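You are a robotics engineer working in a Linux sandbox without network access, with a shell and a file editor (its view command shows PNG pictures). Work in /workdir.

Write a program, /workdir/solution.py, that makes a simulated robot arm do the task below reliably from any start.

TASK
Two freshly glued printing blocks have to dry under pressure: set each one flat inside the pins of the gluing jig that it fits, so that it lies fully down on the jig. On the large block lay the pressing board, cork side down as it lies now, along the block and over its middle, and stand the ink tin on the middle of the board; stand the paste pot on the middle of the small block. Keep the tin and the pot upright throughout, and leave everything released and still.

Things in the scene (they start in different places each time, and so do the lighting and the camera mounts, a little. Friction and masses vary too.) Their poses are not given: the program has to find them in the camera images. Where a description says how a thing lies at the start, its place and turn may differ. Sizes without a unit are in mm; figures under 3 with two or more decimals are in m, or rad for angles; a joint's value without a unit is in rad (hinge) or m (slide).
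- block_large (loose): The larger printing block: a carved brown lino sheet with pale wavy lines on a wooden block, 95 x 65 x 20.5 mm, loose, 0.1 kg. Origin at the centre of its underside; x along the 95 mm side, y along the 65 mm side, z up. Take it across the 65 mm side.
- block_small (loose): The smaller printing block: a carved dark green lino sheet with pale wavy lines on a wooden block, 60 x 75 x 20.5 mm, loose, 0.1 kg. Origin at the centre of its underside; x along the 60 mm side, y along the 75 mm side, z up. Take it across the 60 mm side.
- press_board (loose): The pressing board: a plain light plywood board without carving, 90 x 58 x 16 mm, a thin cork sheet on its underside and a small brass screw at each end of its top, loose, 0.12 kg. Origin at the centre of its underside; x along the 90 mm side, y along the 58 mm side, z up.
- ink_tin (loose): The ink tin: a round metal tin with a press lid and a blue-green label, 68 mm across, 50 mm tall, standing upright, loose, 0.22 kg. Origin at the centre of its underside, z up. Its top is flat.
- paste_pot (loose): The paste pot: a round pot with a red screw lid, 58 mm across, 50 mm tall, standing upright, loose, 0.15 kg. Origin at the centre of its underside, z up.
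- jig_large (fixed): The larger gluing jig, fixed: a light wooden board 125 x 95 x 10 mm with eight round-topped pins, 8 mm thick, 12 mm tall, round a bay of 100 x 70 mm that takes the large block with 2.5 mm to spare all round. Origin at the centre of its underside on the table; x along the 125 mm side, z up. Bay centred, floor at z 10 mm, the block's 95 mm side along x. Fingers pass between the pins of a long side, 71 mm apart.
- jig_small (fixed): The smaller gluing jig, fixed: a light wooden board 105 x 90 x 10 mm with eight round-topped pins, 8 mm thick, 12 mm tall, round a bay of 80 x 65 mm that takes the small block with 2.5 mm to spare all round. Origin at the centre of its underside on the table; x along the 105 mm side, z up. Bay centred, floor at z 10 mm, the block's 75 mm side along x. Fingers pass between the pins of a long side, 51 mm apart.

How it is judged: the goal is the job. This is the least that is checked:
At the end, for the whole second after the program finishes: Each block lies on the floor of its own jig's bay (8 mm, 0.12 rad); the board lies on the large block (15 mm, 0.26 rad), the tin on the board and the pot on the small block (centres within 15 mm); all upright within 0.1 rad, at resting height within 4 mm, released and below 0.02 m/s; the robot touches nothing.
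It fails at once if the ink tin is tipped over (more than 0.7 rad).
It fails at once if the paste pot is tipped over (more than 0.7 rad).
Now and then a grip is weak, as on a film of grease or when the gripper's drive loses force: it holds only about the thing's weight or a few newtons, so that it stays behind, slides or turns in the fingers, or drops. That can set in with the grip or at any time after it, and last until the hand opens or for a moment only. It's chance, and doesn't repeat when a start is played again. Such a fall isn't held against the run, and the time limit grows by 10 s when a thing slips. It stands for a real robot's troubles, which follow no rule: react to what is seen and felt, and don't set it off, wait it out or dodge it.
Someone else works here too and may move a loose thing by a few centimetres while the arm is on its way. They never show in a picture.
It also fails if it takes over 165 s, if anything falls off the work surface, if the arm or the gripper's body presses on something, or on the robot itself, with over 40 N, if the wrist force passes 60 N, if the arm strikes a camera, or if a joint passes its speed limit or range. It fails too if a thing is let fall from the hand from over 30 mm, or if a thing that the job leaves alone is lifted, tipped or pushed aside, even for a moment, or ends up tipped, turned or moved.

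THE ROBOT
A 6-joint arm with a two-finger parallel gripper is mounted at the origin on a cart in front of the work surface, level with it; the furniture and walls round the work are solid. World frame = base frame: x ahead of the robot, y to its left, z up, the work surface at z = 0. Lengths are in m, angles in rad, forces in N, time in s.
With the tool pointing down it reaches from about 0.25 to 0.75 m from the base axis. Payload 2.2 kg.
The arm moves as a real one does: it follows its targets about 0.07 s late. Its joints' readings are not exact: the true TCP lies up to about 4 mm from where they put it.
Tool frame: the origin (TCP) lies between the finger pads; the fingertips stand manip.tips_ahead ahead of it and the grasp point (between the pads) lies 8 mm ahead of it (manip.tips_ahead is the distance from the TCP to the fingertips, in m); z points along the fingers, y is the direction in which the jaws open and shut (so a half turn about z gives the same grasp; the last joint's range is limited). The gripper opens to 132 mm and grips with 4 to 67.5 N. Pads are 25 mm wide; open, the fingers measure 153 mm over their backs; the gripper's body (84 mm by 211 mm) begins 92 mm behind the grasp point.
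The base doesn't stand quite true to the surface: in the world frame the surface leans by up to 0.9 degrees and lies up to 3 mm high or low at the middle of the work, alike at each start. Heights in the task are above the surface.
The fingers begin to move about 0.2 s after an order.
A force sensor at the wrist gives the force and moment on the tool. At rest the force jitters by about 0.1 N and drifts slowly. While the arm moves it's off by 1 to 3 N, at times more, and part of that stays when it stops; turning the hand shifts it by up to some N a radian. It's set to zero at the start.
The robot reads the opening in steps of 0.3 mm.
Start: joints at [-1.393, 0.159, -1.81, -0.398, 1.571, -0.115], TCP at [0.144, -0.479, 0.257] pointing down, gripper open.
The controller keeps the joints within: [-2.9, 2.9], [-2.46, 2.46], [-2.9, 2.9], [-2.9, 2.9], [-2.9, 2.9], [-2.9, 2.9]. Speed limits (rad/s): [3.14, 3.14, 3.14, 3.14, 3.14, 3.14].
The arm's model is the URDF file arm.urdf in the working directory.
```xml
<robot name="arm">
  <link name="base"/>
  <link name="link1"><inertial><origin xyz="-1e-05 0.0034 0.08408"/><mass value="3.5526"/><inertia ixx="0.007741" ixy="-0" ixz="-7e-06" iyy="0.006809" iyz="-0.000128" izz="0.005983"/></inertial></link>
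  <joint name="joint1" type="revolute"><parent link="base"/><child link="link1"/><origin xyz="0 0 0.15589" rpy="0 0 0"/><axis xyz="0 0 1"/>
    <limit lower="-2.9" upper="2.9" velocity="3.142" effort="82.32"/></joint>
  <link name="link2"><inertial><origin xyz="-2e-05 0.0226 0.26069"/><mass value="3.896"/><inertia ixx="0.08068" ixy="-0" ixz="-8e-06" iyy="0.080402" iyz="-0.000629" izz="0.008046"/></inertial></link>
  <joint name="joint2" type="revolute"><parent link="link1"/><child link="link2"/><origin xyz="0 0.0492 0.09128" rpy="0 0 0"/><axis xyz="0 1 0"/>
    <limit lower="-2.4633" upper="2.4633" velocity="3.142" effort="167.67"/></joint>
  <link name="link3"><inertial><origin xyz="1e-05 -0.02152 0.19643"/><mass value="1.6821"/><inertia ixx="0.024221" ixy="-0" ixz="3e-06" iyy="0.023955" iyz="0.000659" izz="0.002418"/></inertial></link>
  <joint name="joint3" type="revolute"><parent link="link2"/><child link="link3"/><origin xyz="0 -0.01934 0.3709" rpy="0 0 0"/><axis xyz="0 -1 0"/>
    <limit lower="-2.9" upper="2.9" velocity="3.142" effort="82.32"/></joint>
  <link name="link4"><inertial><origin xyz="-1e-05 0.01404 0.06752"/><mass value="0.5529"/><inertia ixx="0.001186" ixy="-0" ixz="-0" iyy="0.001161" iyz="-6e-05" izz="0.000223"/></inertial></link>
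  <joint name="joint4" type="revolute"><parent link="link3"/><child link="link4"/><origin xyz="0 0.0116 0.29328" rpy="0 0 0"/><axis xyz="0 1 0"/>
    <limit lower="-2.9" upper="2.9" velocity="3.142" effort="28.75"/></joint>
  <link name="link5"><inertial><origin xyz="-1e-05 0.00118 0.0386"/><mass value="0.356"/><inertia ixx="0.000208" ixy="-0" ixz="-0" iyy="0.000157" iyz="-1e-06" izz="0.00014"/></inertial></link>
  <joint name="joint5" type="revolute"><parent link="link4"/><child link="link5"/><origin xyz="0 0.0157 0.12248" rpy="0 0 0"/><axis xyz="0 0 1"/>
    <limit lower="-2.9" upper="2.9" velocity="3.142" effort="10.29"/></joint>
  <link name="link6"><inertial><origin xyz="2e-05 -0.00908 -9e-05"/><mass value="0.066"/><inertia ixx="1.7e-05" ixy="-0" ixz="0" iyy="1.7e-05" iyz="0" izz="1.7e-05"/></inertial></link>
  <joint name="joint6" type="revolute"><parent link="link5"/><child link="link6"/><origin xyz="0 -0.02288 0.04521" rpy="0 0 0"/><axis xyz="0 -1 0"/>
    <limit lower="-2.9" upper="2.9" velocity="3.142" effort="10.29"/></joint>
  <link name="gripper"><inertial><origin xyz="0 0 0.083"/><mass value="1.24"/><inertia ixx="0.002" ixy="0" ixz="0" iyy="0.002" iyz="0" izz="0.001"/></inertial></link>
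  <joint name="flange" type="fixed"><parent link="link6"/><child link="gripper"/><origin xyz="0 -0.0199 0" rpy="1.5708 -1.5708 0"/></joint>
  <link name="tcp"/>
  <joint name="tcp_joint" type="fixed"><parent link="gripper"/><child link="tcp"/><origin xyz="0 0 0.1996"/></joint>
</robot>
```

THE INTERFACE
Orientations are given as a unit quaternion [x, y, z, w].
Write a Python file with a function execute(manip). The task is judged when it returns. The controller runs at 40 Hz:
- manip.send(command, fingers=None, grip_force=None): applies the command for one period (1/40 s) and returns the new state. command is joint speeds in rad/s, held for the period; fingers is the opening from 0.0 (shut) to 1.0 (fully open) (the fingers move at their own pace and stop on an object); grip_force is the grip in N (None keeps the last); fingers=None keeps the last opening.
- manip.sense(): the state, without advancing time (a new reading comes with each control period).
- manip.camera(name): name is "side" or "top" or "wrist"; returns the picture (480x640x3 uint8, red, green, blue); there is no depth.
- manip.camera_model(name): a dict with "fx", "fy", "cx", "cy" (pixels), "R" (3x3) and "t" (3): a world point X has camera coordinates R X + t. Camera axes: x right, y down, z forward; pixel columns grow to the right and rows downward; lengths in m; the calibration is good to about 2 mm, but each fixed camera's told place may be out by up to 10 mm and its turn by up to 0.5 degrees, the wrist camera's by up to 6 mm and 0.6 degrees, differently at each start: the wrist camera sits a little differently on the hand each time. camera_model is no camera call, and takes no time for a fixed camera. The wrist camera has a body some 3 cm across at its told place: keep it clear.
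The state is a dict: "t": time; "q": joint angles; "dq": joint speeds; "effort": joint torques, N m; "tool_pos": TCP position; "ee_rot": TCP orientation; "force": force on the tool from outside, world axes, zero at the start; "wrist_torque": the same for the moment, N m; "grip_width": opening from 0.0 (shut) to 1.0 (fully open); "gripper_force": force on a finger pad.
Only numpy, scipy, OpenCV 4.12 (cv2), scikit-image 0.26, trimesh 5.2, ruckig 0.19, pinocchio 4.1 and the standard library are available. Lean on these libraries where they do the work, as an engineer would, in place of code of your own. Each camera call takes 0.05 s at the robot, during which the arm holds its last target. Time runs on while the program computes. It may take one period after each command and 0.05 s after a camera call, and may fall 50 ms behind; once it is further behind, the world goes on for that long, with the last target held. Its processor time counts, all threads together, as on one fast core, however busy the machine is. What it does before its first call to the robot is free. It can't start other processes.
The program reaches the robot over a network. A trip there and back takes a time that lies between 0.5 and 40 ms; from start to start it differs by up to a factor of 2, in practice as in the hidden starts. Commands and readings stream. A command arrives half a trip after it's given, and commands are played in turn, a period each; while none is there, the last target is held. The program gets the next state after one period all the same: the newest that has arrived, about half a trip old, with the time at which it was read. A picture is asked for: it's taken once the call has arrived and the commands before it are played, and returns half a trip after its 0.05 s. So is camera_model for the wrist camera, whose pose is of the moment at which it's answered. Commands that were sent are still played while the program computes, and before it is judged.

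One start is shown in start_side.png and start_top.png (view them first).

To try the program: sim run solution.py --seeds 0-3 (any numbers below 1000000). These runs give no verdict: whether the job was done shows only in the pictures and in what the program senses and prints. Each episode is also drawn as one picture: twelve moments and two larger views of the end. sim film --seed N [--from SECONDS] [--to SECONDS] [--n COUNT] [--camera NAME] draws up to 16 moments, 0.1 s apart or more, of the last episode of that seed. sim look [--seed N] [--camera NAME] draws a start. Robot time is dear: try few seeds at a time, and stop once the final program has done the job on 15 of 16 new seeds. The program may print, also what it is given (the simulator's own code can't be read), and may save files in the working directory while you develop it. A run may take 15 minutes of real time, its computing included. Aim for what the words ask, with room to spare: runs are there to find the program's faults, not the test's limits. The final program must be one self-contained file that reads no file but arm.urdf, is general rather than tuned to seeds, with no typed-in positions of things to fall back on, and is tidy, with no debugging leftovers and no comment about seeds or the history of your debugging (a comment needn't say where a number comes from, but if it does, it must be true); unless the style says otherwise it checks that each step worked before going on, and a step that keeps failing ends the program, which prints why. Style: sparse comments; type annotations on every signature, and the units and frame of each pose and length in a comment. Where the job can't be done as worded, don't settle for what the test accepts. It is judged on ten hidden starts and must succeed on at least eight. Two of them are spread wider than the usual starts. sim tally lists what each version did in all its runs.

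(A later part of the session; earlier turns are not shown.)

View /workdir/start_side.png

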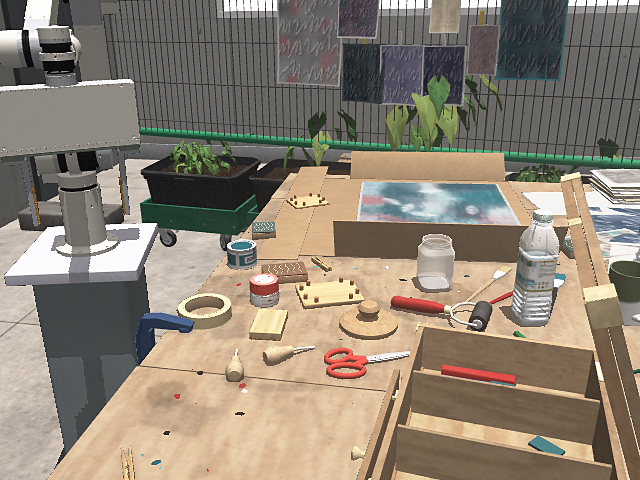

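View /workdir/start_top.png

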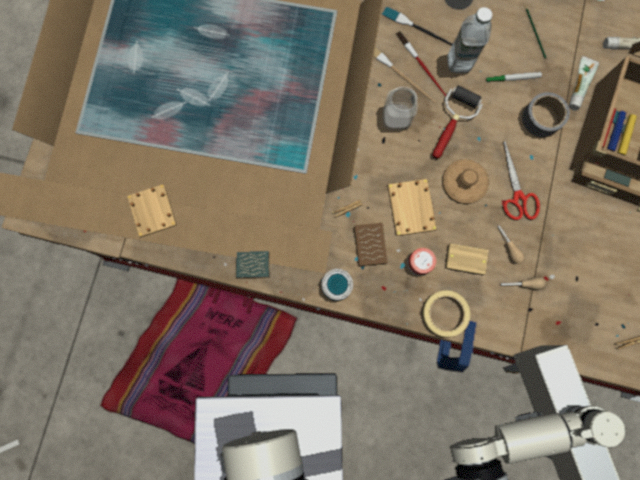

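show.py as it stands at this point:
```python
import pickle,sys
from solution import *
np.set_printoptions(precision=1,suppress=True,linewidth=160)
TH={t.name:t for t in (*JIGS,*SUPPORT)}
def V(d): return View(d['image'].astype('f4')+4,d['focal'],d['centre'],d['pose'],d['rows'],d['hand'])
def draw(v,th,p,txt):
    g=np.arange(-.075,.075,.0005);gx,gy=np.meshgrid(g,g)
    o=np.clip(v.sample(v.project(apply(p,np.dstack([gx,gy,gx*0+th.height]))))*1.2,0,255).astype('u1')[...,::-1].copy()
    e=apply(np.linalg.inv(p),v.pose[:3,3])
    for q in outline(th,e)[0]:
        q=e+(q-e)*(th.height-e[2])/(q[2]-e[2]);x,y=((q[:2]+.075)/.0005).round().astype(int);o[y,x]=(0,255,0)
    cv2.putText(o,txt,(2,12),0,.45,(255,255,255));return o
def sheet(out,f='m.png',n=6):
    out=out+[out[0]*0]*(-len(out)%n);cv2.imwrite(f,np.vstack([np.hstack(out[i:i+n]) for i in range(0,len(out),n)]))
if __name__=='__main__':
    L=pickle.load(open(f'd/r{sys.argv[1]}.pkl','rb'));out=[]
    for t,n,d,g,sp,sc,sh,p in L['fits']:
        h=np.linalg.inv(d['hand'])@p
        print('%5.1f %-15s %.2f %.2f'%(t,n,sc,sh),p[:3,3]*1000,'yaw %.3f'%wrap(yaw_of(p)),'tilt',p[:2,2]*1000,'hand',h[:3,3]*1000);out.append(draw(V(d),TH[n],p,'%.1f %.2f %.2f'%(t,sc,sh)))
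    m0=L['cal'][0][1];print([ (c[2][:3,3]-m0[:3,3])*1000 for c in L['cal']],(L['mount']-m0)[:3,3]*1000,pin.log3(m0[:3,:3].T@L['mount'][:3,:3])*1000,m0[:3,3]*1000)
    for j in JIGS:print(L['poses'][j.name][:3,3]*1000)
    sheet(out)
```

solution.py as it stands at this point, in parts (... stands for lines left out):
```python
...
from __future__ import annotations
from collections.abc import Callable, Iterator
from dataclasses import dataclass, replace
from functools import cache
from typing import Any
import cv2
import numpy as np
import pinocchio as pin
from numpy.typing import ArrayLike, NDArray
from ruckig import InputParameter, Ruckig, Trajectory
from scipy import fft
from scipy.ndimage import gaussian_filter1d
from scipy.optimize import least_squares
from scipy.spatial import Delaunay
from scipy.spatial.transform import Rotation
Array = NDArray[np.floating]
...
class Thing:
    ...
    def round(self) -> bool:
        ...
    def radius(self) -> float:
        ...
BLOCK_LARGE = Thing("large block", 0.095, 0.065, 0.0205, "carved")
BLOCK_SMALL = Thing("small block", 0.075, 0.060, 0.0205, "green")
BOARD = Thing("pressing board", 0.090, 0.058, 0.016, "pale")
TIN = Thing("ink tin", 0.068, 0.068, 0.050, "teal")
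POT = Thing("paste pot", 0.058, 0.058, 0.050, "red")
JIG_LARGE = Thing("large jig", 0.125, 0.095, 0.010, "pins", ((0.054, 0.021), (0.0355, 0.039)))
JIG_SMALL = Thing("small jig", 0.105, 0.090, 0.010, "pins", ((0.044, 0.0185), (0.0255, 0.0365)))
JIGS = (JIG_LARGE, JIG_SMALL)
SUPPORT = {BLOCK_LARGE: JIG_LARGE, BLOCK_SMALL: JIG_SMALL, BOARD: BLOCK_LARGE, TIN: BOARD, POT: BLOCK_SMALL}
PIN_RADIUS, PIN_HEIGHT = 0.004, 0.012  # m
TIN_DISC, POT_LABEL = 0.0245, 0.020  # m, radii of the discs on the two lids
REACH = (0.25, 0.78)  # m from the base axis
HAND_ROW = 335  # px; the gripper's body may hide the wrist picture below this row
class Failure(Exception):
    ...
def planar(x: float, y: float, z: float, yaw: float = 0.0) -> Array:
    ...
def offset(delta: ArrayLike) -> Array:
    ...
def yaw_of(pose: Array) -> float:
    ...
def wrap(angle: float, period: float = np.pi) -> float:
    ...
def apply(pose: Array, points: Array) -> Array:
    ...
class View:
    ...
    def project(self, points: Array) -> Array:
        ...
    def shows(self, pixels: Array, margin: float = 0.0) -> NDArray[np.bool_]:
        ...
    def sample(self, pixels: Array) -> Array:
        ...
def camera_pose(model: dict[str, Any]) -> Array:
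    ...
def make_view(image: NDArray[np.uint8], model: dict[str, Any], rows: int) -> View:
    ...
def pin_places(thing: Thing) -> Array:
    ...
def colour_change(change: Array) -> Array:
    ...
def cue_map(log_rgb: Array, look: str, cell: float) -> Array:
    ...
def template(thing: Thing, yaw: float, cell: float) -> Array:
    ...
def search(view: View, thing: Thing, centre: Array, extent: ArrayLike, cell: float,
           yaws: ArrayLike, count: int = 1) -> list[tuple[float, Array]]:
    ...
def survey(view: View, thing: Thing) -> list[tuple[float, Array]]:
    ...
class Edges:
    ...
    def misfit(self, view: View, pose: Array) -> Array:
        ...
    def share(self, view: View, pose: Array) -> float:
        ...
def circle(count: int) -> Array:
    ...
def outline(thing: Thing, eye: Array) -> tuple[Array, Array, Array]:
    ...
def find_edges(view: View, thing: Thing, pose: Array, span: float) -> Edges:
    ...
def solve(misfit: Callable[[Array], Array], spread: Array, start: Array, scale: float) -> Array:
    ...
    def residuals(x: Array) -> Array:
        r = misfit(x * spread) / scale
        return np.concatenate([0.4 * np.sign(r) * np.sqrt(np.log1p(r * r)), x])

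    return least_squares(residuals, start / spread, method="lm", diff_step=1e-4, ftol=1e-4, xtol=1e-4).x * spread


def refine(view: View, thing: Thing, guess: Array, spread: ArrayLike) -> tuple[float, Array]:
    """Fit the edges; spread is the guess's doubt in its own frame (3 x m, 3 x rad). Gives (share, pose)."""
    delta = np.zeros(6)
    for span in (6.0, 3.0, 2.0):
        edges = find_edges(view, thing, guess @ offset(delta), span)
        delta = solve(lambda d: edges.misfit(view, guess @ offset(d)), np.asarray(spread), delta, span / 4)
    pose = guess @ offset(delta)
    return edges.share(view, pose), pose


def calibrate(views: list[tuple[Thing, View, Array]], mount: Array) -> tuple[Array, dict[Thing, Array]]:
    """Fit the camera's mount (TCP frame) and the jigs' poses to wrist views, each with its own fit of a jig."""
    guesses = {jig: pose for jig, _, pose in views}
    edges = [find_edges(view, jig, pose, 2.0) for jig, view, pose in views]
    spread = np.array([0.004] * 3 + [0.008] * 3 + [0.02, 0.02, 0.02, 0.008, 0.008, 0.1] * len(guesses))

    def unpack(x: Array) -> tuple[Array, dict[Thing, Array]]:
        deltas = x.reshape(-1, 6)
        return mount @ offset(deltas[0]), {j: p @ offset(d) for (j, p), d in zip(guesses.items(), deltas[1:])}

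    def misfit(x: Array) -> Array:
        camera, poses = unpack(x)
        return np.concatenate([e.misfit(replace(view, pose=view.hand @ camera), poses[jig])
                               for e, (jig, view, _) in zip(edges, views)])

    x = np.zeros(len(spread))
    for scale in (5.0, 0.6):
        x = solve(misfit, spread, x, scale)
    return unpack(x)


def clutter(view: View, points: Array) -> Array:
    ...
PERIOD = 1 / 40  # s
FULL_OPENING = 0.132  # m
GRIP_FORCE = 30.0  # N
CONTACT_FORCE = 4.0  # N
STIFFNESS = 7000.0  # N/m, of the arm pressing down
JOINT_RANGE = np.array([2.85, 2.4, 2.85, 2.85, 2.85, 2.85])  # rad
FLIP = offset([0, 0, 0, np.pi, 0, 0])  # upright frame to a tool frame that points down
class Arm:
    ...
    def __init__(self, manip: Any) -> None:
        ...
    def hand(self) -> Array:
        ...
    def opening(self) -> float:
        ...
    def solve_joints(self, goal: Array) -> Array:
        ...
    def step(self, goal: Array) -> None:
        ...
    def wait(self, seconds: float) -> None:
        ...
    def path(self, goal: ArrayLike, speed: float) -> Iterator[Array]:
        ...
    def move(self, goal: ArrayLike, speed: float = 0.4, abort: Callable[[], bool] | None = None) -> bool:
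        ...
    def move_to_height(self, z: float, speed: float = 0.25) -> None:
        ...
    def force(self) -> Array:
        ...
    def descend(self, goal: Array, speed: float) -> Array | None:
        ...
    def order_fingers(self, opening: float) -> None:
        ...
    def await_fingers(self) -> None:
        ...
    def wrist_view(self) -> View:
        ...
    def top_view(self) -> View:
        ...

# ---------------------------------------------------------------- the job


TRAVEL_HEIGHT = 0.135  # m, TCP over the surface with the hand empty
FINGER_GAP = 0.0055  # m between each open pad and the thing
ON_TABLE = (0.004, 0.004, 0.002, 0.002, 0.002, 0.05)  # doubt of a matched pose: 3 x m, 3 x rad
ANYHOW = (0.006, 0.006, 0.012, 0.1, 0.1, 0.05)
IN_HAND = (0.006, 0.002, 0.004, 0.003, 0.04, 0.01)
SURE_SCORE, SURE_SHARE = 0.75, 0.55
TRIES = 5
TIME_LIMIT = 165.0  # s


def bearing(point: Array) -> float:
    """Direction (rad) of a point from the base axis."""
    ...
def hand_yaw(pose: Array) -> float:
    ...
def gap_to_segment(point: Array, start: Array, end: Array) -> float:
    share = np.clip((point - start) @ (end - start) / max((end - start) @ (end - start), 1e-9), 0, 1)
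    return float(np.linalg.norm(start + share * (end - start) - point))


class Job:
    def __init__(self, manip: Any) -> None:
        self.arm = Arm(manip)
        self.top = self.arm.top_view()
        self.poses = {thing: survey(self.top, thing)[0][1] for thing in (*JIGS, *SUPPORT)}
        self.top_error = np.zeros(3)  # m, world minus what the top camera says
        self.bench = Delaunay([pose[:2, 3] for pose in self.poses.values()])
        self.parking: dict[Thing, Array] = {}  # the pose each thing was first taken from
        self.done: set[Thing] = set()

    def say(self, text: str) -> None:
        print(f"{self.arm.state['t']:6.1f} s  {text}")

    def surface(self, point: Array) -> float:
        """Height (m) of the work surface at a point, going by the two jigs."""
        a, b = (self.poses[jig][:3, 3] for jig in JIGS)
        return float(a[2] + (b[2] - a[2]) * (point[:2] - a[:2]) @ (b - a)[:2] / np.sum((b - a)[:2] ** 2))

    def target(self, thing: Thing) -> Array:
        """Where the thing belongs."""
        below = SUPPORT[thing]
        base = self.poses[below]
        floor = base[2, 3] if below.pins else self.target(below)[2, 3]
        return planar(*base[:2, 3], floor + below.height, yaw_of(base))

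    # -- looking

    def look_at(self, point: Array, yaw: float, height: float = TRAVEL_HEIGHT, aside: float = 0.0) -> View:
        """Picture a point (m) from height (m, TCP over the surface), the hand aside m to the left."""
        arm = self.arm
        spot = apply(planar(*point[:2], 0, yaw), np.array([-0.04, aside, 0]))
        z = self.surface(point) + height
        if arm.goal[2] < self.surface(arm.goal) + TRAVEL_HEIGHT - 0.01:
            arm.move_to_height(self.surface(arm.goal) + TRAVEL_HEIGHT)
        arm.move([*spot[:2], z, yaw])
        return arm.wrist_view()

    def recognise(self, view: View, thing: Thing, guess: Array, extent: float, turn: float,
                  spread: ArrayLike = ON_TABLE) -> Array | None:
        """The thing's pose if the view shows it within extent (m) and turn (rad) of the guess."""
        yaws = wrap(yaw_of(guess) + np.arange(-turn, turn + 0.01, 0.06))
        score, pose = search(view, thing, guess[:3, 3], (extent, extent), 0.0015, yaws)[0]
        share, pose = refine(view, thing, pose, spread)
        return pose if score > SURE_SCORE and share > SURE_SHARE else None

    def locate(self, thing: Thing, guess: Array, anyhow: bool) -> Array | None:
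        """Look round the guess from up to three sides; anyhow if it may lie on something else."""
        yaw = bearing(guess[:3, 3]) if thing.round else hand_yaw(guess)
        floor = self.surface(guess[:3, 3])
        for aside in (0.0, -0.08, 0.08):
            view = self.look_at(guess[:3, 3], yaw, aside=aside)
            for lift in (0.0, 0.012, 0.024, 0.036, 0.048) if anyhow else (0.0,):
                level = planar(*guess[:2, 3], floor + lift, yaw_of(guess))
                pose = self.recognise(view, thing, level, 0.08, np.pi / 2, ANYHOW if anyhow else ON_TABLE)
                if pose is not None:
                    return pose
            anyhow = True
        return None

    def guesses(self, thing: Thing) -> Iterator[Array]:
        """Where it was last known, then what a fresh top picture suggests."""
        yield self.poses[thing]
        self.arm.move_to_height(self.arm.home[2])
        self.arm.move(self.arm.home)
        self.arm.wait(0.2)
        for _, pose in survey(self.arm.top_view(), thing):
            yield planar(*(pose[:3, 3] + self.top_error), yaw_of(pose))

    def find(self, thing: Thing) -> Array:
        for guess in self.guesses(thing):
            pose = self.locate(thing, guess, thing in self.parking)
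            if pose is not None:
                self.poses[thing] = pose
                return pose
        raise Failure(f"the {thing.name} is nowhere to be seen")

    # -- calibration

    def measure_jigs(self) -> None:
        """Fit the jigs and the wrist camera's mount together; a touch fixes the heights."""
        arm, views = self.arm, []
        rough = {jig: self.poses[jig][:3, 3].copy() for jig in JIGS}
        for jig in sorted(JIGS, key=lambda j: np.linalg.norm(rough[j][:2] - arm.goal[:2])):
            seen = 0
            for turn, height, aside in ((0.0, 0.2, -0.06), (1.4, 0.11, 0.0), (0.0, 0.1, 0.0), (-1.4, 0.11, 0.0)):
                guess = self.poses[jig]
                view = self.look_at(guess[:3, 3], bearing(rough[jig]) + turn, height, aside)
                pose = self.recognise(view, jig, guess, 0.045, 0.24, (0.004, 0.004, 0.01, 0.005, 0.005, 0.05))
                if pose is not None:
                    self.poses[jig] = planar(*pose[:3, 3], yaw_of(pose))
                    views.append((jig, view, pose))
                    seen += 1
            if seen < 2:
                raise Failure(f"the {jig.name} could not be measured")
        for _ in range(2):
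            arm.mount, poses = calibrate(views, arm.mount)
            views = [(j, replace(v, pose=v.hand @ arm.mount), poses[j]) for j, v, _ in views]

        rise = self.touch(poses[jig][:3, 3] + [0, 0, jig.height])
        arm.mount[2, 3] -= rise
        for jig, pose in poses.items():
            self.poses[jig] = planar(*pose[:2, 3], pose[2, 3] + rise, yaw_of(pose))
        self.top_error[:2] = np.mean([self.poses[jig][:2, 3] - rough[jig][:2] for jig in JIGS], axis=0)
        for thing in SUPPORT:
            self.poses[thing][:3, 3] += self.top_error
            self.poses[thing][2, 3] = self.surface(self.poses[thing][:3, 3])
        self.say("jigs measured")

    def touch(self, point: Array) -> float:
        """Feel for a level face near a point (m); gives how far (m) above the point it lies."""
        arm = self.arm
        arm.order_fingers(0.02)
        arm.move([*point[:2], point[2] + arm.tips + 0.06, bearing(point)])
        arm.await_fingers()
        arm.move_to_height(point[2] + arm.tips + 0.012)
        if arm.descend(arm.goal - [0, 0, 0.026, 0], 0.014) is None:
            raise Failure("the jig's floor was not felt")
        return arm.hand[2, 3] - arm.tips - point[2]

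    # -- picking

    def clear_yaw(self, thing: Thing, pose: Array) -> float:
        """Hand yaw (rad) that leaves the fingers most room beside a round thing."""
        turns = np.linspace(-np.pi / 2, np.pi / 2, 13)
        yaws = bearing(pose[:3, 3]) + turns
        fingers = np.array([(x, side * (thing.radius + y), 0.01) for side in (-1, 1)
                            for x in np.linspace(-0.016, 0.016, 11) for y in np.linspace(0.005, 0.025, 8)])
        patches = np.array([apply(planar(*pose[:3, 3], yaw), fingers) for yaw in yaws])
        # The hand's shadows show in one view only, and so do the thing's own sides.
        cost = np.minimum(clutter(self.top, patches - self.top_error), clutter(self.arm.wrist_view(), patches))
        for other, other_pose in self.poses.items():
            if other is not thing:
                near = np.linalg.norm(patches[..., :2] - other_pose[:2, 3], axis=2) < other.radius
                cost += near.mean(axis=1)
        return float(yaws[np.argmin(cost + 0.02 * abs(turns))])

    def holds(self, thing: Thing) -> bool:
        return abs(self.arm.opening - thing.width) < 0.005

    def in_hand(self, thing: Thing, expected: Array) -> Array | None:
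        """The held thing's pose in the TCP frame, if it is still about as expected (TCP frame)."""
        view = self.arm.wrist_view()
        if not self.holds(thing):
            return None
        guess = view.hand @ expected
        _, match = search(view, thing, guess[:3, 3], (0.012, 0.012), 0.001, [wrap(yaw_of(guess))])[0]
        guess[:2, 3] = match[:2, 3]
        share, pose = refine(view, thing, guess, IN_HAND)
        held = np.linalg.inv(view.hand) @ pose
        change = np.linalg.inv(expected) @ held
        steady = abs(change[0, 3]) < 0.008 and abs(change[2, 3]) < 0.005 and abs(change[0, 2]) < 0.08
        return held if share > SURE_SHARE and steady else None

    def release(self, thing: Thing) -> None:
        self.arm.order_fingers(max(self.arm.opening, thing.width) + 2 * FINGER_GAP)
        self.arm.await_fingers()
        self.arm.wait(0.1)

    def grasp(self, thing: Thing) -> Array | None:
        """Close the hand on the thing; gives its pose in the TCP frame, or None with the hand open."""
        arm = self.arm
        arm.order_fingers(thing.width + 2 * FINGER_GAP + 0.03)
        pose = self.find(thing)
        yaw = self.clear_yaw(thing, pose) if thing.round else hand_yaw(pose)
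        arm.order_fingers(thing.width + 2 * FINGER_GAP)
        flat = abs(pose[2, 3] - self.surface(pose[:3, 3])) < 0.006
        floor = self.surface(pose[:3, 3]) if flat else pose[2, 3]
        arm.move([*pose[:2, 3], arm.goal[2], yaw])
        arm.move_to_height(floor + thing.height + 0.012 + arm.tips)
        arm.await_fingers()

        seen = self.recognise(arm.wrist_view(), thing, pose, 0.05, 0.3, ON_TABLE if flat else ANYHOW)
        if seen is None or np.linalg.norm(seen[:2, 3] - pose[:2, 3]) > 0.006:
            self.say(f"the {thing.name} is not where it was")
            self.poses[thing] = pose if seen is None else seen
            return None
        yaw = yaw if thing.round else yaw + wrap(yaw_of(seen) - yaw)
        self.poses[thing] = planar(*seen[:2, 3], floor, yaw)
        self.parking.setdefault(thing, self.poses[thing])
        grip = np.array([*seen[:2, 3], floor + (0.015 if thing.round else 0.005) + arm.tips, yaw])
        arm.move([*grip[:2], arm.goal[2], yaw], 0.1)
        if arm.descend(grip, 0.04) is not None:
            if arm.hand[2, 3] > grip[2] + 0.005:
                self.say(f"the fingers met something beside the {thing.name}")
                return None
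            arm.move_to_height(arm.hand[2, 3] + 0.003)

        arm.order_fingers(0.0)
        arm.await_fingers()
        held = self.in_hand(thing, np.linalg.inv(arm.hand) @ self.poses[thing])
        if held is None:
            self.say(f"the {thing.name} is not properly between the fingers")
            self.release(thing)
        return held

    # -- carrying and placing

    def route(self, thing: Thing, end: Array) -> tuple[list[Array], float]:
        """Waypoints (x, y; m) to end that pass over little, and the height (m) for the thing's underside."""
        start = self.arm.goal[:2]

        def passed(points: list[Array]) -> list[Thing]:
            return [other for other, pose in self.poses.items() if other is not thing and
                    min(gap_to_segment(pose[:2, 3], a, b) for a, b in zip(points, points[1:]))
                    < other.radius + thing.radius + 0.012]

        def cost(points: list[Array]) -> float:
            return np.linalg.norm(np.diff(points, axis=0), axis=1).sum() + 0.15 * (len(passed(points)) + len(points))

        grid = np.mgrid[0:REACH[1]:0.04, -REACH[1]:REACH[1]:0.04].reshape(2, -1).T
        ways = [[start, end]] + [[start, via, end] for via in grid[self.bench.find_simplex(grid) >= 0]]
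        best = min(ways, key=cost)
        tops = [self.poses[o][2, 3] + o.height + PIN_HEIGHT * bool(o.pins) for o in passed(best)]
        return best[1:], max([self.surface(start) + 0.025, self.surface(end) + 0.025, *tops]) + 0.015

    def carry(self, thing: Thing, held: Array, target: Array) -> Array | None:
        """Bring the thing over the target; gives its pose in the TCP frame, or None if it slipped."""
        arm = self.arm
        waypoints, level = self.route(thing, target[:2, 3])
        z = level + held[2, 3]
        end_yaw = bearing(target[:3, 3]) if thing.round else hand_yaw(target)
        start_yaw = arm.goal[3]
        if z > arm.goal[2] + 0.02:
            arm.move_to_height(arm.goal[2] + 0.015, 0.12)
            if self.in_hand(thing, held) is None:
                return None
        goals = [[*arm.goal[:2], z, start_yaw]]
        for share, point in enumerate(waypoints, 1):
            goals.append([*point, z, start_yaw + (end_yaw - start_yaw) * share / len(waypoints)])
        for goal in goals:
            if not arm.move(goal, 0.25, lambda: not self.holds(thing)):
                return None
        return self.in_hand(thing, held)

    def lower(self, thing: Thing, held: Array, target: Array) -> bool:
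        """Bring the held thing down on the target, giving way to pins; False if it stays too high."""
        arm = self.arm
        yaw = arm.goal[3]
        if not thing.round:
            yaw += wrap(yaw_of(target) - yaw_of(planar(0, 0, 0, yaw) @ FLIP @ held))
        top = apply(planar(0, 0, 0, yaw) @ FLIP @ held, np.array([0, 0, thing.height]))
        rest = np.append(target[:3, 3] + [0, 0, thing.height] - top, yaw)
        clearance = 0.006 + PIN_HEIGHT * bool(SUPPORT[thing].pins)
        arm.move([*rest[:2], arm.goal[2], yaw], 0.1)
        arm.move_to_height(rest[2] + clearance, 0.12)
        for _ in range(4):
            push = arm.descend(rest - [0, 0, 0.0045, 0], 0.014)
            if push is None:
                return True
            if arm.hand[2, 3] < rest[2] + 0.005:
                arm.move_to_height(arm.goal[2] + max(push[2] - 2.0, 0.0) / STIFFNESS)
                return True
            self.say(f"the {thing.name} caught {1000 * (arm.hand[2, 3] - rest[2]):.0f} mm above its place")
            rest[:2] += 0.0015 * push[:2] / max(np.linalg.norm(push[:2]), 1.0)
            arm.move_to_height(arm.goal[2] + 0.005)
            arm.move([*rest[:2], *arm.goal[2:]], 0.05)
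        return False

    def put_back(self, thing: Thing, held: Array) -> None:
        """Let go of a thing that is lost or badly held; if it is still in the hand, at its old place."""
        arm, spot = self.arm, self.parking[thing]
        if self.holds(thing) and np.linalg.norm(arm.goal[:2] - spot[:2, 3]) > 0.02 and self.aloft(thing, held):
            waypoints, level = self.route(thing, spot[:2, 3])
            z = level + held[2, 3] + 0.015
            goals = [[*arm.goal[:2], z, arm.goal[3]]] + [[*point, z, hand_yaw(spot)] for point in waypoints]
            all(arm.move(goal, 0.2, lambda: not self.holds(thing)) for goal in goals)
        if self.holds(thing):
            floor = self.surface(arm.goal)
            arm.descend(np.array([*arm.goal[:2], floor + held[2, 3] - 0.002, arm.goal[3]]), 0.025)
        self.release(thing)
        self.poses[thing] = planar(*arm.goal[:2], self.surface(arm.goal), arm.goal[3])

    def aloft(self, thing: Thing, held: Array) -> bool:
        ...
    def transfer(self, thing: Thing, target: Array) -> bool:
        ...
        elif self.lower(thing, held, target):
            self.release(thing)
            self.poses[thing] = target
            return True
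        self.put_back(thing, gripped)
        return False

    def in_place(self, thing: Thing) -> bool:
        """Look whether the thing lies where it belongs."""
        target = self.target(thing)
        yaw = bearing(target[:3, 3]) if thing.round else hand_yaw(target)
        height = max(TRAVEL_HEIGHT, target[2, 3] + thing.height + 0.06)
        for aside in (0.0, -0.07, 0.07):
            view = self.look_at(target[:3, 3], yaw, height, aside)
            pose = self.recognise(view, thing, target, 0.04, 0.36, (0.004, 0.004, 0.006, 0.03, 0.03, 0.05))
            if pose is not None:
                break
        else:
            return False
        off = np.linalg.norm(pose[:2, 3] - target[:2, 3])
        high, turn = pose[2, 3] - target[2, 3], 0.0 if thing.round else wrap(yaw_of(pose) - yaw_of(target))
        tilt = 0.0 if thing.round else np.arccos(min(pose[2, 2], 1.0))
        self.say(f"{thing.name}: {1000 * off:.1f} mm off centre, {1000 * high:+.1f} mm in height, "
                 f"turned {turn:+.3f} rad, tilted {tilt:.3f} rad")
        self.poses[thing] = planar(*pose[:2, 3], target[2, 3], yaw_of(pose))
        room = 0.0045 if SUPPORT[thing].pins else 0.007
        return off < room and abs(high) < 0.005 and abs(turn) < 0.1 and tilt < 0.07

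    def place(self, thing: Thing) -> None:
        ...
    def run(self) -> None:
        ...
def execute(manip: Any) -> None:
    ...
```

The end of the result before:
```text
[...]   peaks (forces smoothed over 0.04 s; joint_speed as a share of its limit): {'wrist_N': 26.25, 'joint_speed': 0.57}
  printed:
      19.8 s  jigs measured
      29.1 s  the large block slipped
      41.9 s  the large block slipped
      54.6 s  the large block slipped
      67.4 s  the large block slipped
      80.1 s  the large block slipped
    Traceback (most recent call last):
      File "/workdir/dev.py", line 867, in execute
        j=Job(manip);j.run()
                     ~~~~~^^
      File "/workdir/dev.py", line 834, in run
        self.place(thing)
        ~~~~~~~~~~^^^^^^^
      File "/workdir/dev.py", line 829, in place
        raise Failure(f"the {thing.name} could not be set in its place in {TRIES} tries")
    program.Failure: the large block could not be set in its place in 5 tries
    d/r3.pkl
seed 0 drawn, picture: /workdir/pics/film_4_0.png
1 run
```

```bash
cd /workdir; wc -l solution.py; python show.py 3
```

View /workdir/m.png

```text
845 solution.py
  2.6 large jig       1.64 0.91 [ 613.3 -224.2   -4.5] yaw -0.334 tilt [-0.2 -0.2] hand [ 25.9 -59.6 206.3]
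  4.2 large jig       1.44 0.64 [ 617.5 -229.3   -4.1] yaw -0.331 tilt [ 1.  -1.1] hand [ 37.9   5.  110.7]
  6.3 large jig       1.56 0.80 [ 614.1 -225.7   -3. ] yaw -0.332 tilt [ 1.2 -1. ] hand [ 34.4  -2.1 100.4]
  8.4 large jig       1.55 0.87 [ 617.7 -221.9   -2.4] yaw -0.333 tilt [-0.3  2.4] hand [ 35.4  -3.  110.7]
 10.9 small jig       1.49 0.82 [587.9 272.5  -9.9] yaw 0.165 tilt [0.9 0.9] hand [ 25.1 -61.7 211.2]
 12.5 small jig       1.61 0.75 [594.9 271.1  -7.8] yaw 0.165 tilt [-0.7 -0.4] hand [ 37.4   5.2 109. ]
 14.6 small jig       1.64 0.75 [589.9 271.4  -9. ] yaw 0.162 tilt [-1.6 -0.9] hand [ 34.1  -2.3 103.6]
 16.7 small jig       1.54 0.55 [590.2 277.2  -9.5] yaw 0.156 tilt [-0.8 -0.2] hand [ 35.1  -3.6 111.7]
 22.7 large block     1.19 0.99 [ 457.  -216.2    3.3] yaw -0.463 tilt [ 0.2 -0. ] hand [ 43.5  -2.2 136.3]
 24.5 large block     0.87 1.00 [ 456.6 -214.7    2.9] yaw -0.465 tilt [-0.  0.] hand [-2.  -1.4 51.4]
 26.5 large block     0.84 0.84 [ 461.4 -217.8    4.2] yaw -0.470 tilt [-0.5  0.5] hand [ 5.5 -0.5 22.5]
 27.3 large block     0.88 0.84 [ 464.2 -219.4   20.9] yaw -0.471 tilt [-3.3  2.3] hand [ 7.6 -0.5 22.4]
 29.1 large block     0.96 0.92 [ 633.2 -232.3   45.5] yaw -0.357 tilt [ 4.7 -1.3] hand [14.6 -0.4 22.5]
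 35.6 large block     1.18 0.90 [ 460.1 -218.8    6. ] yaw -0.483 tilt [-61.2  -2.6] hand [ 44.1   1.6 133.1]
 37.3 large block     0.83 1.00 [ 458.9 -216.6    3.1] yaw -0.470 tilt [0. 0.] hand [-3.1 -1.6 51.5]
 39.4 large block     0.85 0.88 [ 463.6 -218.3    4. ] yaw -0.473 tilt [ 0.9 -0.4] hand [ 4.3 -0.5 22.8]
 40.1 large block     0.87 0.83 [ 466.4 -220.8   20.6] yaw -0.475 tilt [-0.7  0.7] hand [ 6.9 -0.5 22.7]
 41.9 large block     0.95 0.91 [ 633.1 -232.4   45.5] yaw -0.357 tilt [ 7.9 -2.5] hand [14.5 -0.4 22.9]
 48.3 large block     1.20 0.88 [ 457.9 -219.2    3.4] yaw -0.471 tilt [30.4 60.7] hand [ 42.3   2.8 135.7]
 50.0 large block     0.84 1.00 [ 458.3 -216.1    3. ] yaw -0.468 tilt [ 0. -0.] hand [-2.2 -4.2 51.6]
 52.1 large block     0.84 0.86 [ 462.2 -218.3    3.5] yaw -0.476 tilt [ 2.4 -1.2] hand [ 5.3 -0.4 22.7]
 52.8 large block     0.90 0.85 [ 465.7 -220.5   20.6] yaw -0.477 tilt [-2.8  2. ] hand [ 7.5 -0.4 22.7]
 54.6 large block     0.96 0.89 [ 633.1 -232.3   45.3] yaw -0.359 tilt [ 6.3 -1.9] hand [14.6 -0.4 22.8]
 61.1 large block     1.22 0.96 [ 458.3 -219.2    3.2] yaw -0.473 tilt [43.3 49.1] hand [ 42.6   2.8 135.9]
 62.8 large block     0.87 1.00 [ 458.8 -216.2    2.9] yaw -0.474 tilt [-0.  0.] hand [-1.9 -3.7 51.7]
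 64.8 large block     0.84 0.85 [ 462.1 -218.7    3.6] yaw -0.481 tilt [ 3.1 -1.6] hand [ 4.6 -0.4 22.8]
 65.6 large block     0.89 0.81 [ 465.2 -220.4   20.1] yaw -0.482 tilt [0.5 0.1] hand [ 7.2 -0.4 22.9]
 67.4 large block     0.94 0.90 [ 633.1 -232.5   45.4] yaw -0.361 tilt [ 5.7 -2.1] hand [14.6 -0.4 23.1]
 73.8 large block     1.21 0.88 [ 458.8 -219.9    5.4] yaw -0.482 tilt [-11.3  89.2] hand [ 43.3   2.9 133.7]
 75.5 large block     0.79 1.00 [ 458.4 -216.1    3.1] yaw -0.472 tilt [0. 0.] hand [-3.2 -4.4 51.5]
 77.6 large block     0.84 0.88 [ 462.5 -219.     4.1] yaw -0.479 tilt [ 5.8 -2.9] hand [ 4.4 -0.5 22.7]
 78.3 large block     0.87 0.82 [ 465.8 -220.8   20.6] yaw -0.481 tilt [-2.3  1.6] hand [ 7.1 -0.4 22.7]
 80.1 large block     0.95 0.89 [ 633.  -232.4   45.4] yaw -0.358 tilt [11.8 -4.1] hand [14.5 -0.4 22.8]
[array([ 2.3, -3.4,  0.4]), array([ 3.2, -3.5,  0.7])] [ 3.2 -3.5 -6.3] [ 1.3  5.6 21.6] [  66.3   11.6 -179.6]
[ 618.2 -225.8    2.8]
[592.9 274.3  -2.3]
```

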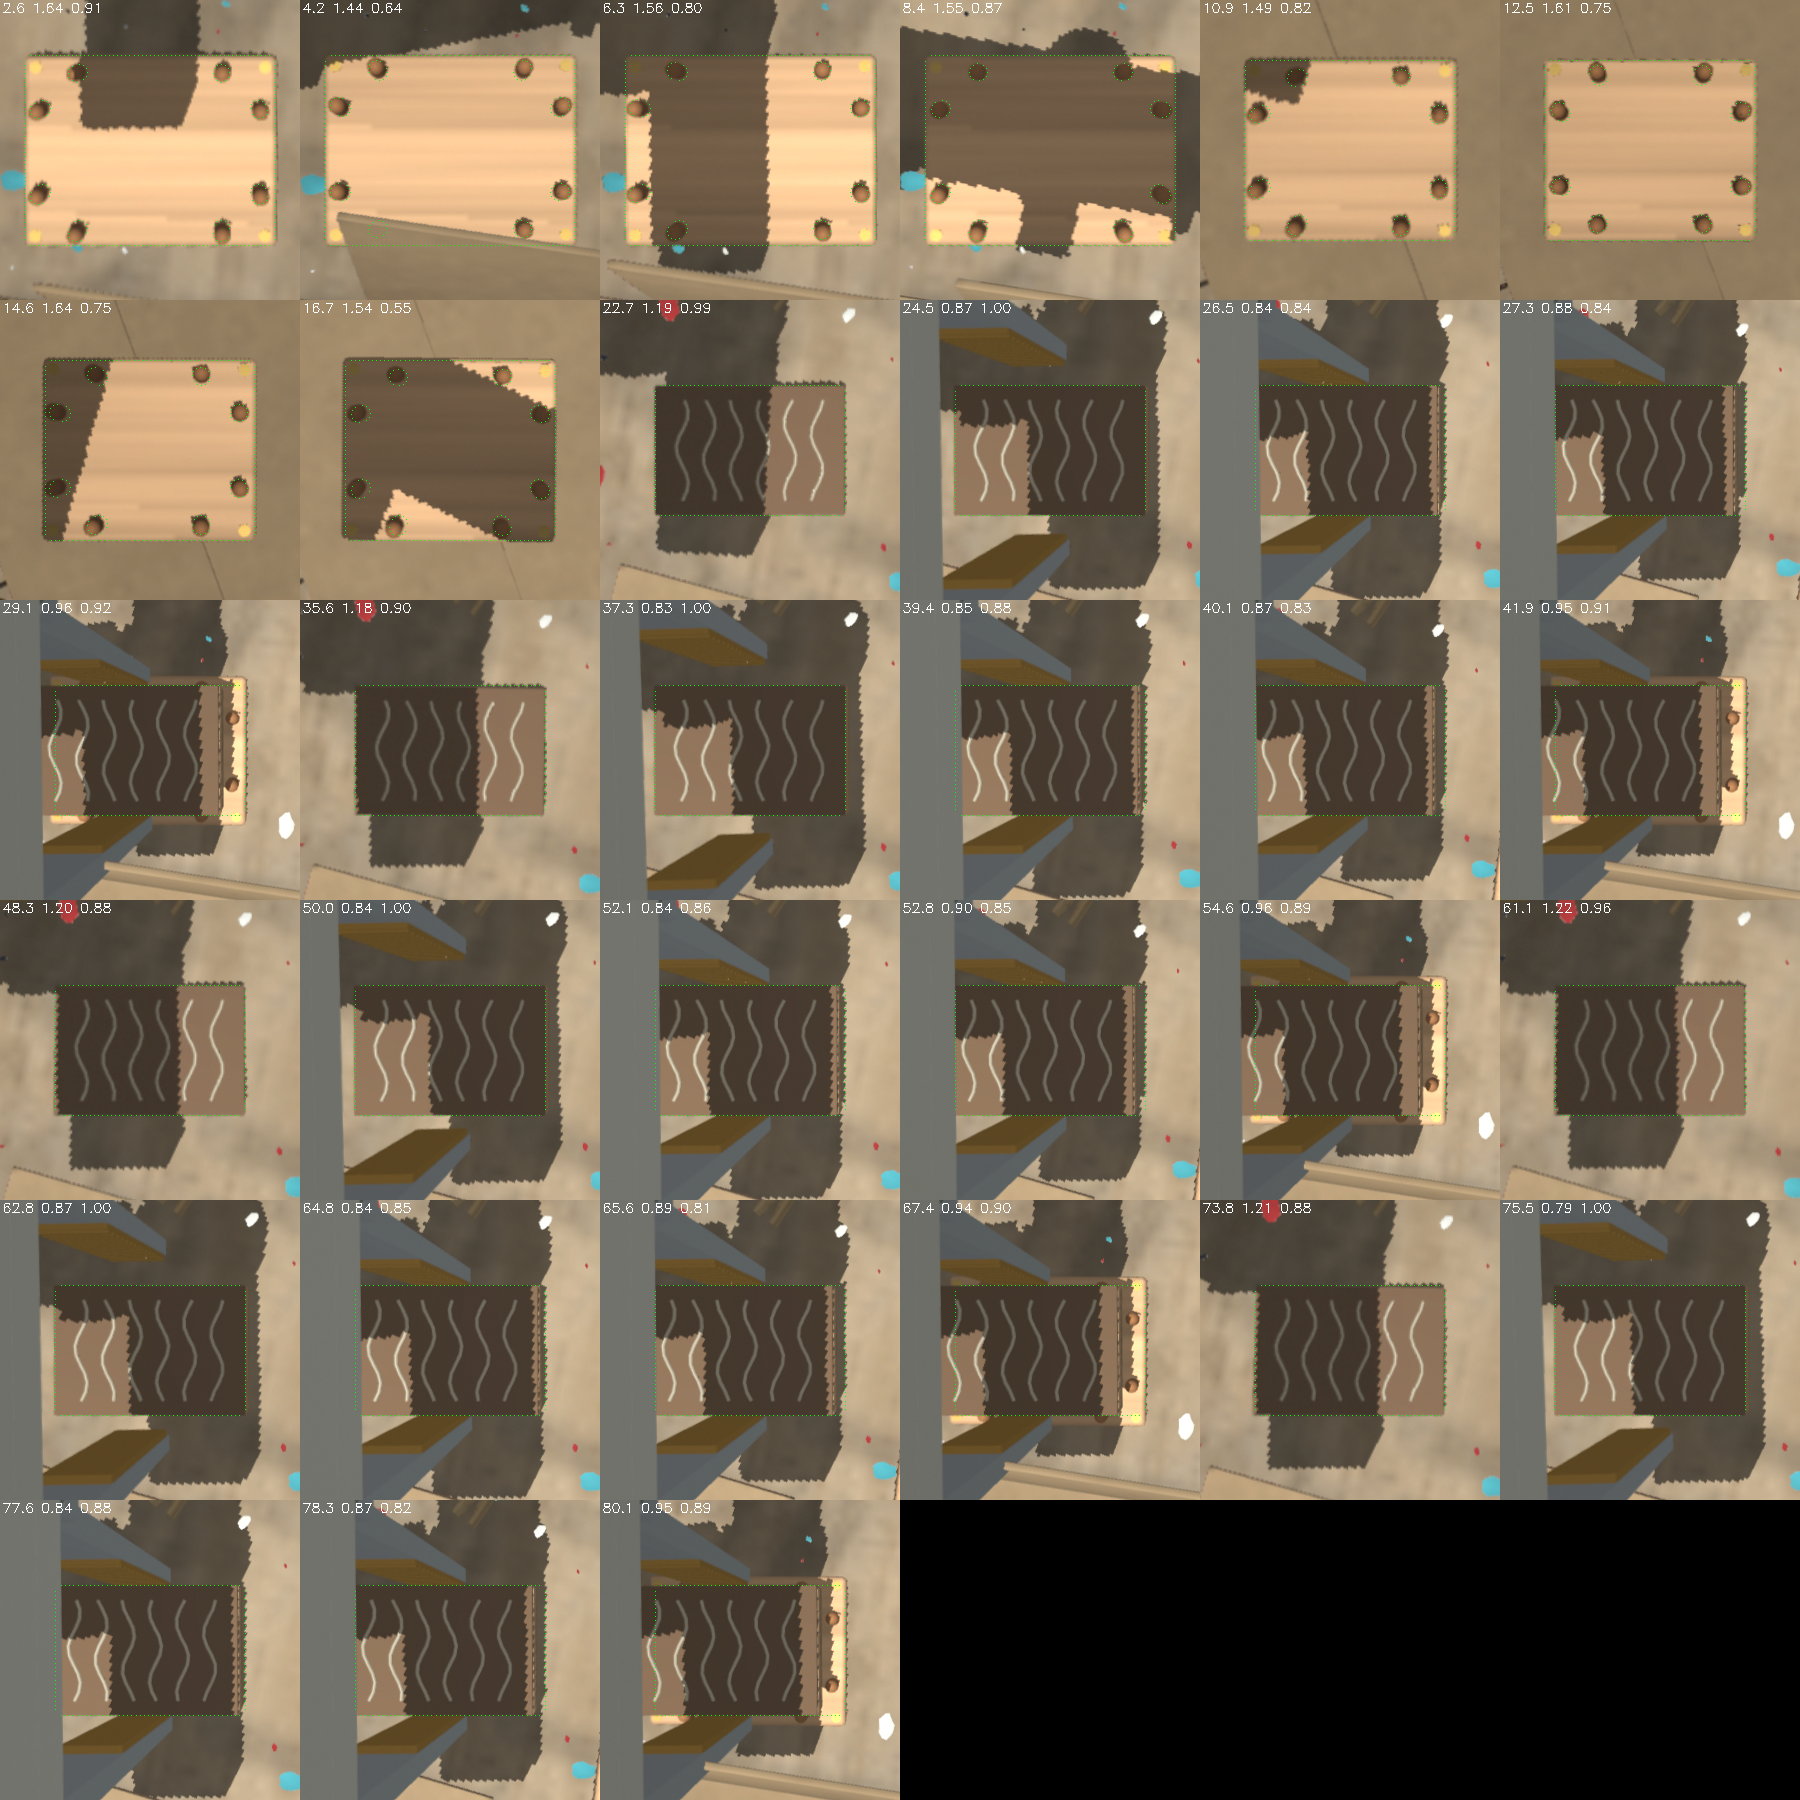

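```bash
cd /workdir; python - <<'E'
s=open('solution.py').read()
def rep(a,b):
    global s
    assert s.count(a)==1,(s.count(a),a)
    s=s.replace(a,b)
def between(a,b,new):
    global s
    i=s.index(a);j=s.index(b,i);s=s[:i]+new+s[j:]
between("def refine(","def calibrate(",'''def refine(view: View, thing: Thing, guess: Array, spread: ArrayLike) -> tuple[float, Array]:
    """Fit the edges; spread is the doubt about the top face (own frame; 3 x m, 3 x rad). Gives (share, pose)."""
    up, down = planar(0, 0, thing.height), planar(0, 0, -thing.height)

    def moved(delta: Array) -> Array:
        return guess @ up @ offset(delta) @ down

    delta = np.zeros(6)
    for span in (6.0, 3.0, 2.0):
        edges = find_edges(view, thing, moved(delta), span)
        delta = solve(lambda d: edges.misfit(view, moved(d)), np.asarray(spread), delta, span / 4)
    return edges.share(view, moved(delta)), moved(delta)


def levelled(thing: Thing, pose: Array) -> Array:
    """The upright pose with the same middle of the top face; one picture tells little about tilt."""
    return planar(*(pose[:3, 3] + thing.height * (pose[:3, 2] - [0, 0, 1])), yaw_of(pose))


''')
rep("return pose if score > SURE_SCORE and share > SURE_SHARE else None","return levelled(thing, pose) if score > SURE_SCORE and share > SURE_SHARE else None")
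rep("self.poses[jig] = planar(*pose[:3, 3], yaw_of(pose))","self.poses[jig] = pose")
rep("self.poses[jig] = planar(*pose[:2, 3], pose[2, 3] + rise, yaw_of(pose))","self.poses[jig] = planar(0, 0, rise) @ levelled(jig, pose)")
rep("SURE_SCORE, SURE_SHARE = 0.75, 0.55","SURE_SCORE, SURE_SHARE = 0.7, 0.5")
rep("IN_HAND = (0.006, 0.002, 0.004, 0.003, 0.04, 0.01)","IN_HAND = (0.001, 0.002, 0.003, 0.003, 0.02, 0.01)")
rep("ANYHOW = (0.006, 0.006, 0.012, 0.1, 0.1, 0.05)","ANYHOW = (0.004, 0.004, 0.008, 0.05, 0.05, 0.05)")
between("    def in_hand(","    def release(",'''    def sinking(self, thing: Thing, held: Array) -> float | None:
        """How far (m) the thing has slid down from held (TCP frame); None if it has turned or gone."""
        view = self.arm.wrist_view()
        if not self.holds(thing):
            return None
        guess, fits = view.hand @ held, []
        for drop in np.arange(0.0, 0.7 * thing.height, 0.006):
            fits.append(refine(view, thing, planar(0, 0, -drop) @ guess, IN_HAND))
            if fits[-1][0] > 0.8:
                break
        share, pose = max(fits, key=lambda fit: fit[0])
        if share < SURE_SHARE or pose[2, 2] < np.cos(0.08):
            return None
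        return float(guess[2, 3] - levelled(thing, pose)[2, 3])

''')
rep('''        arm.move([*pose[:2, 3], arm.goal[2], yaw])
''','''        # Hovering a little short of the middle keeps both ends in the picture.
        hover = apply(planar(*pose[:3, 3], yaw), np.array([0.028 - thing.length / 2, 0, 0]))
        arm.move([*hover[:2], arm.goal[2], yaw])
''')
rep("arm.descend(grip, 0.04)","arm.descend(grip, 0.025)")
between("        held = self.in_hand(thing, np.linalg","    # -- carrying",'''        held = np.linalg.inv(arm.hand) @ self.poses[thing]
        held[1, 3] = 0.0
        if self.holds(thing):
            return held
        self.say(f"the {thing.name} is not properly between the fingers")
        self.release(thing)
        return None

''')
rep("*tops]) + 0.015","*tops]) + 0.018")
between("    def carry(","    def lower(",'''    def lift(self, thing: Thing, held: Array) -> bool:
        """Raise the thing a little and see that it comes along."""
        before = self.sinking(thing, held)
        self.arm.move_to_height(self.arm.goal[2] + 0.011, 0.08)
        after = self.sinking(thing, held)
        firm = self.arm.state["gripper_force"] > 0.5 * GRIP_FORCE
        return firm and after is not None and after - (before or 0.0) < 0.004

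    def carry(self, thing: Thing, held: Array, target: Array, extra: float = 0.0) -> bool:
        """Bring the thing over the target, extra m higher than need be; False if it left the hand."""
        arm = self.arm
        waypoints, level = self.route(thing, target[:2, 3])
        z = max(level + extra + held[2, 3], arm.goal[2])
        end_yaw = bearing(target[:3, 3]) if thing.round else hand_yaw(target)
        yaws = np.linspace(arm.goal[3], end_yaw, len(waypoints) + 1)
        goals = [[*point, z, yaw] for point, yaw in zip([arm.goal[:2], *waypoints], yaws)]
        return all(arm.move(goal, 0.25, lambda: not self.holds(thing)) for goal in goals)

''')
between("    def put_back(","    def in_place(",'''    def set_down(self, thing: Thing, held: Array) -> None:
        """Let go here; what is still in the hand is first lowered until it meets something."""
        arm = self.arm
        if self.holds(thing):
            arm.descend(np.array([*arm.goal[:2], self.surface(arm.goal) + held[2, 3] - 0.002, arm.goal[3]]), 0.018)
        self.release(thing)
        self.poses[thing] = planar(*arm.goal[:2], self.surface(arm.goal), arm.goal[3])

    def transfer(self, thing: Thing, target: Array) -> bool:
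        """Pick the thing and put it at target; False, with the hand empty, if it did not get there."""
        held = self.grasp(thing)
        if held is None:
            return False
        if not (self.lift(thing, held) and self.carry(thing, held, target)):
            self.say(f"the {thing.name} slipped")
            self.set_down(thing, held)
            return False
        sunk = self.sinking(thing, held)
        if sunk is None:
            self.say(f"the {thing.name} has shifted in the fingers")
        elif self.lower(thing, planar(0, 0, sunk * (sunk > 0.003)) @ held, target):
            self.release(thing)
            self.poses[thing] = target
            return True
        if SUPPORT[thing].pins and self.holds(thing):
            self.carry(thing, held, self.parking[thing], extra=0.01)
            self.set_down(thing, held)
            return False
        self.set_down(thing, held)
        return True

''')
rep("(0.004, 0.004, 0.006, 0.03, 0.03, 0.05)","(0.004, 0.004, 0.006, 0.01, 0.01, 0.05)")
rep("        tilt = 0.0 if thing.round else np.arccos(min(pose[2, 2], 1.0))\n","")
rep(''' in height, "
                 f"turned {turn:+.3f} rad, tilted {tilt:.3f} rad")''',''' in height, turned {turn:+.3f} rad")''')
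rep(" and tilt < 0.07","")
open('solution.py','w').write(s)
E
cat solution.py hook.txt > dev.py; sim run dev.py --seeds 0-1
```

```text
seed 0: ran (76.2 s, 1.33 s of it while the program computed)
  peaks (forces smoothed over 0.04 s; joint_speed as a share of its limit): {'wrist_N': 25.75, 'joint_speed': 0.57}
  printed:
      19.6 s  jigs measured
      34.3 s  large block: 9.2 mm off centre, -1.1 mm in height, turned -0.001 rad
      37.4 s  the large block is not where it was
      40.6 s  the large block is not where it was
      51.0 s  the large block caught 10 mm above its place
      52.5 s  the large block caught 10 mm above its place
      54.1 s  the large block caught 10 mm above its place
      55.7 s  the large block caught 10 mm above its place
      74.8 s  large block: 13.2 mm off centre, -1.1 mm in height, turned -0.017 rad
    Traceback (most recent call last):
      File "/workdir/dev.py", line 877, in execute
        j=Job(manip);j.run()
                     ~~~~~^^
      File "/workdir/dev.py", line 844, in run
        self.place(thing)
        ~~~~~~~~~~^^^^^^^
      File "/workdir/dev.py", line 839, in place
        raise Failure(f"the {thing.name} could not be set in its place in {TRIES} tries")
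    program.Failure: the large block could not be set in its place in 5 tries
    d/r5.pkl
seed 1: ran (57.49 s, 1.45 s of it while the program computed)
  peaks (forces smoothed over 0.04 s; joint_speed as a share of its limit): {'wrist_N': 27.52, 'joint_speed': 0.57}
  printed:
      19.7 s  jigs measured
      27.7 s  the large block slipped
      43.5 s  large block: 12.3 mm off centre, +4.3 mm in height, turned -0.002 rad
      47.9 s  the fingers met something beside the large block
      52.0 s  the large block is not where it was
      56.0 s  the large block is not where it was
    Traceback (most recent call last):
      File "/workdir/dev.py", line 877, in execute
        j=Job(manip);j.run()
                     ~~~~~^^
      File "/workdir/dev.py", line 844, in run
        self.place(thing)
        ~~~~~~~~~~^^^^^^^
      File "/workdir/dev.py", line 839, in place
        raise Failure(f"the {thing.name} could not be set in its place in {TRIES} tries")
    program.Failure: the large block could not be set in its place in 5 tries
    d/r4.pkl
seed 0 drawn, picture: /workdir/pics/film_6_0.png
seed 1 drawn, picture: /workdir/pics/film_6_1.png
2 run
```

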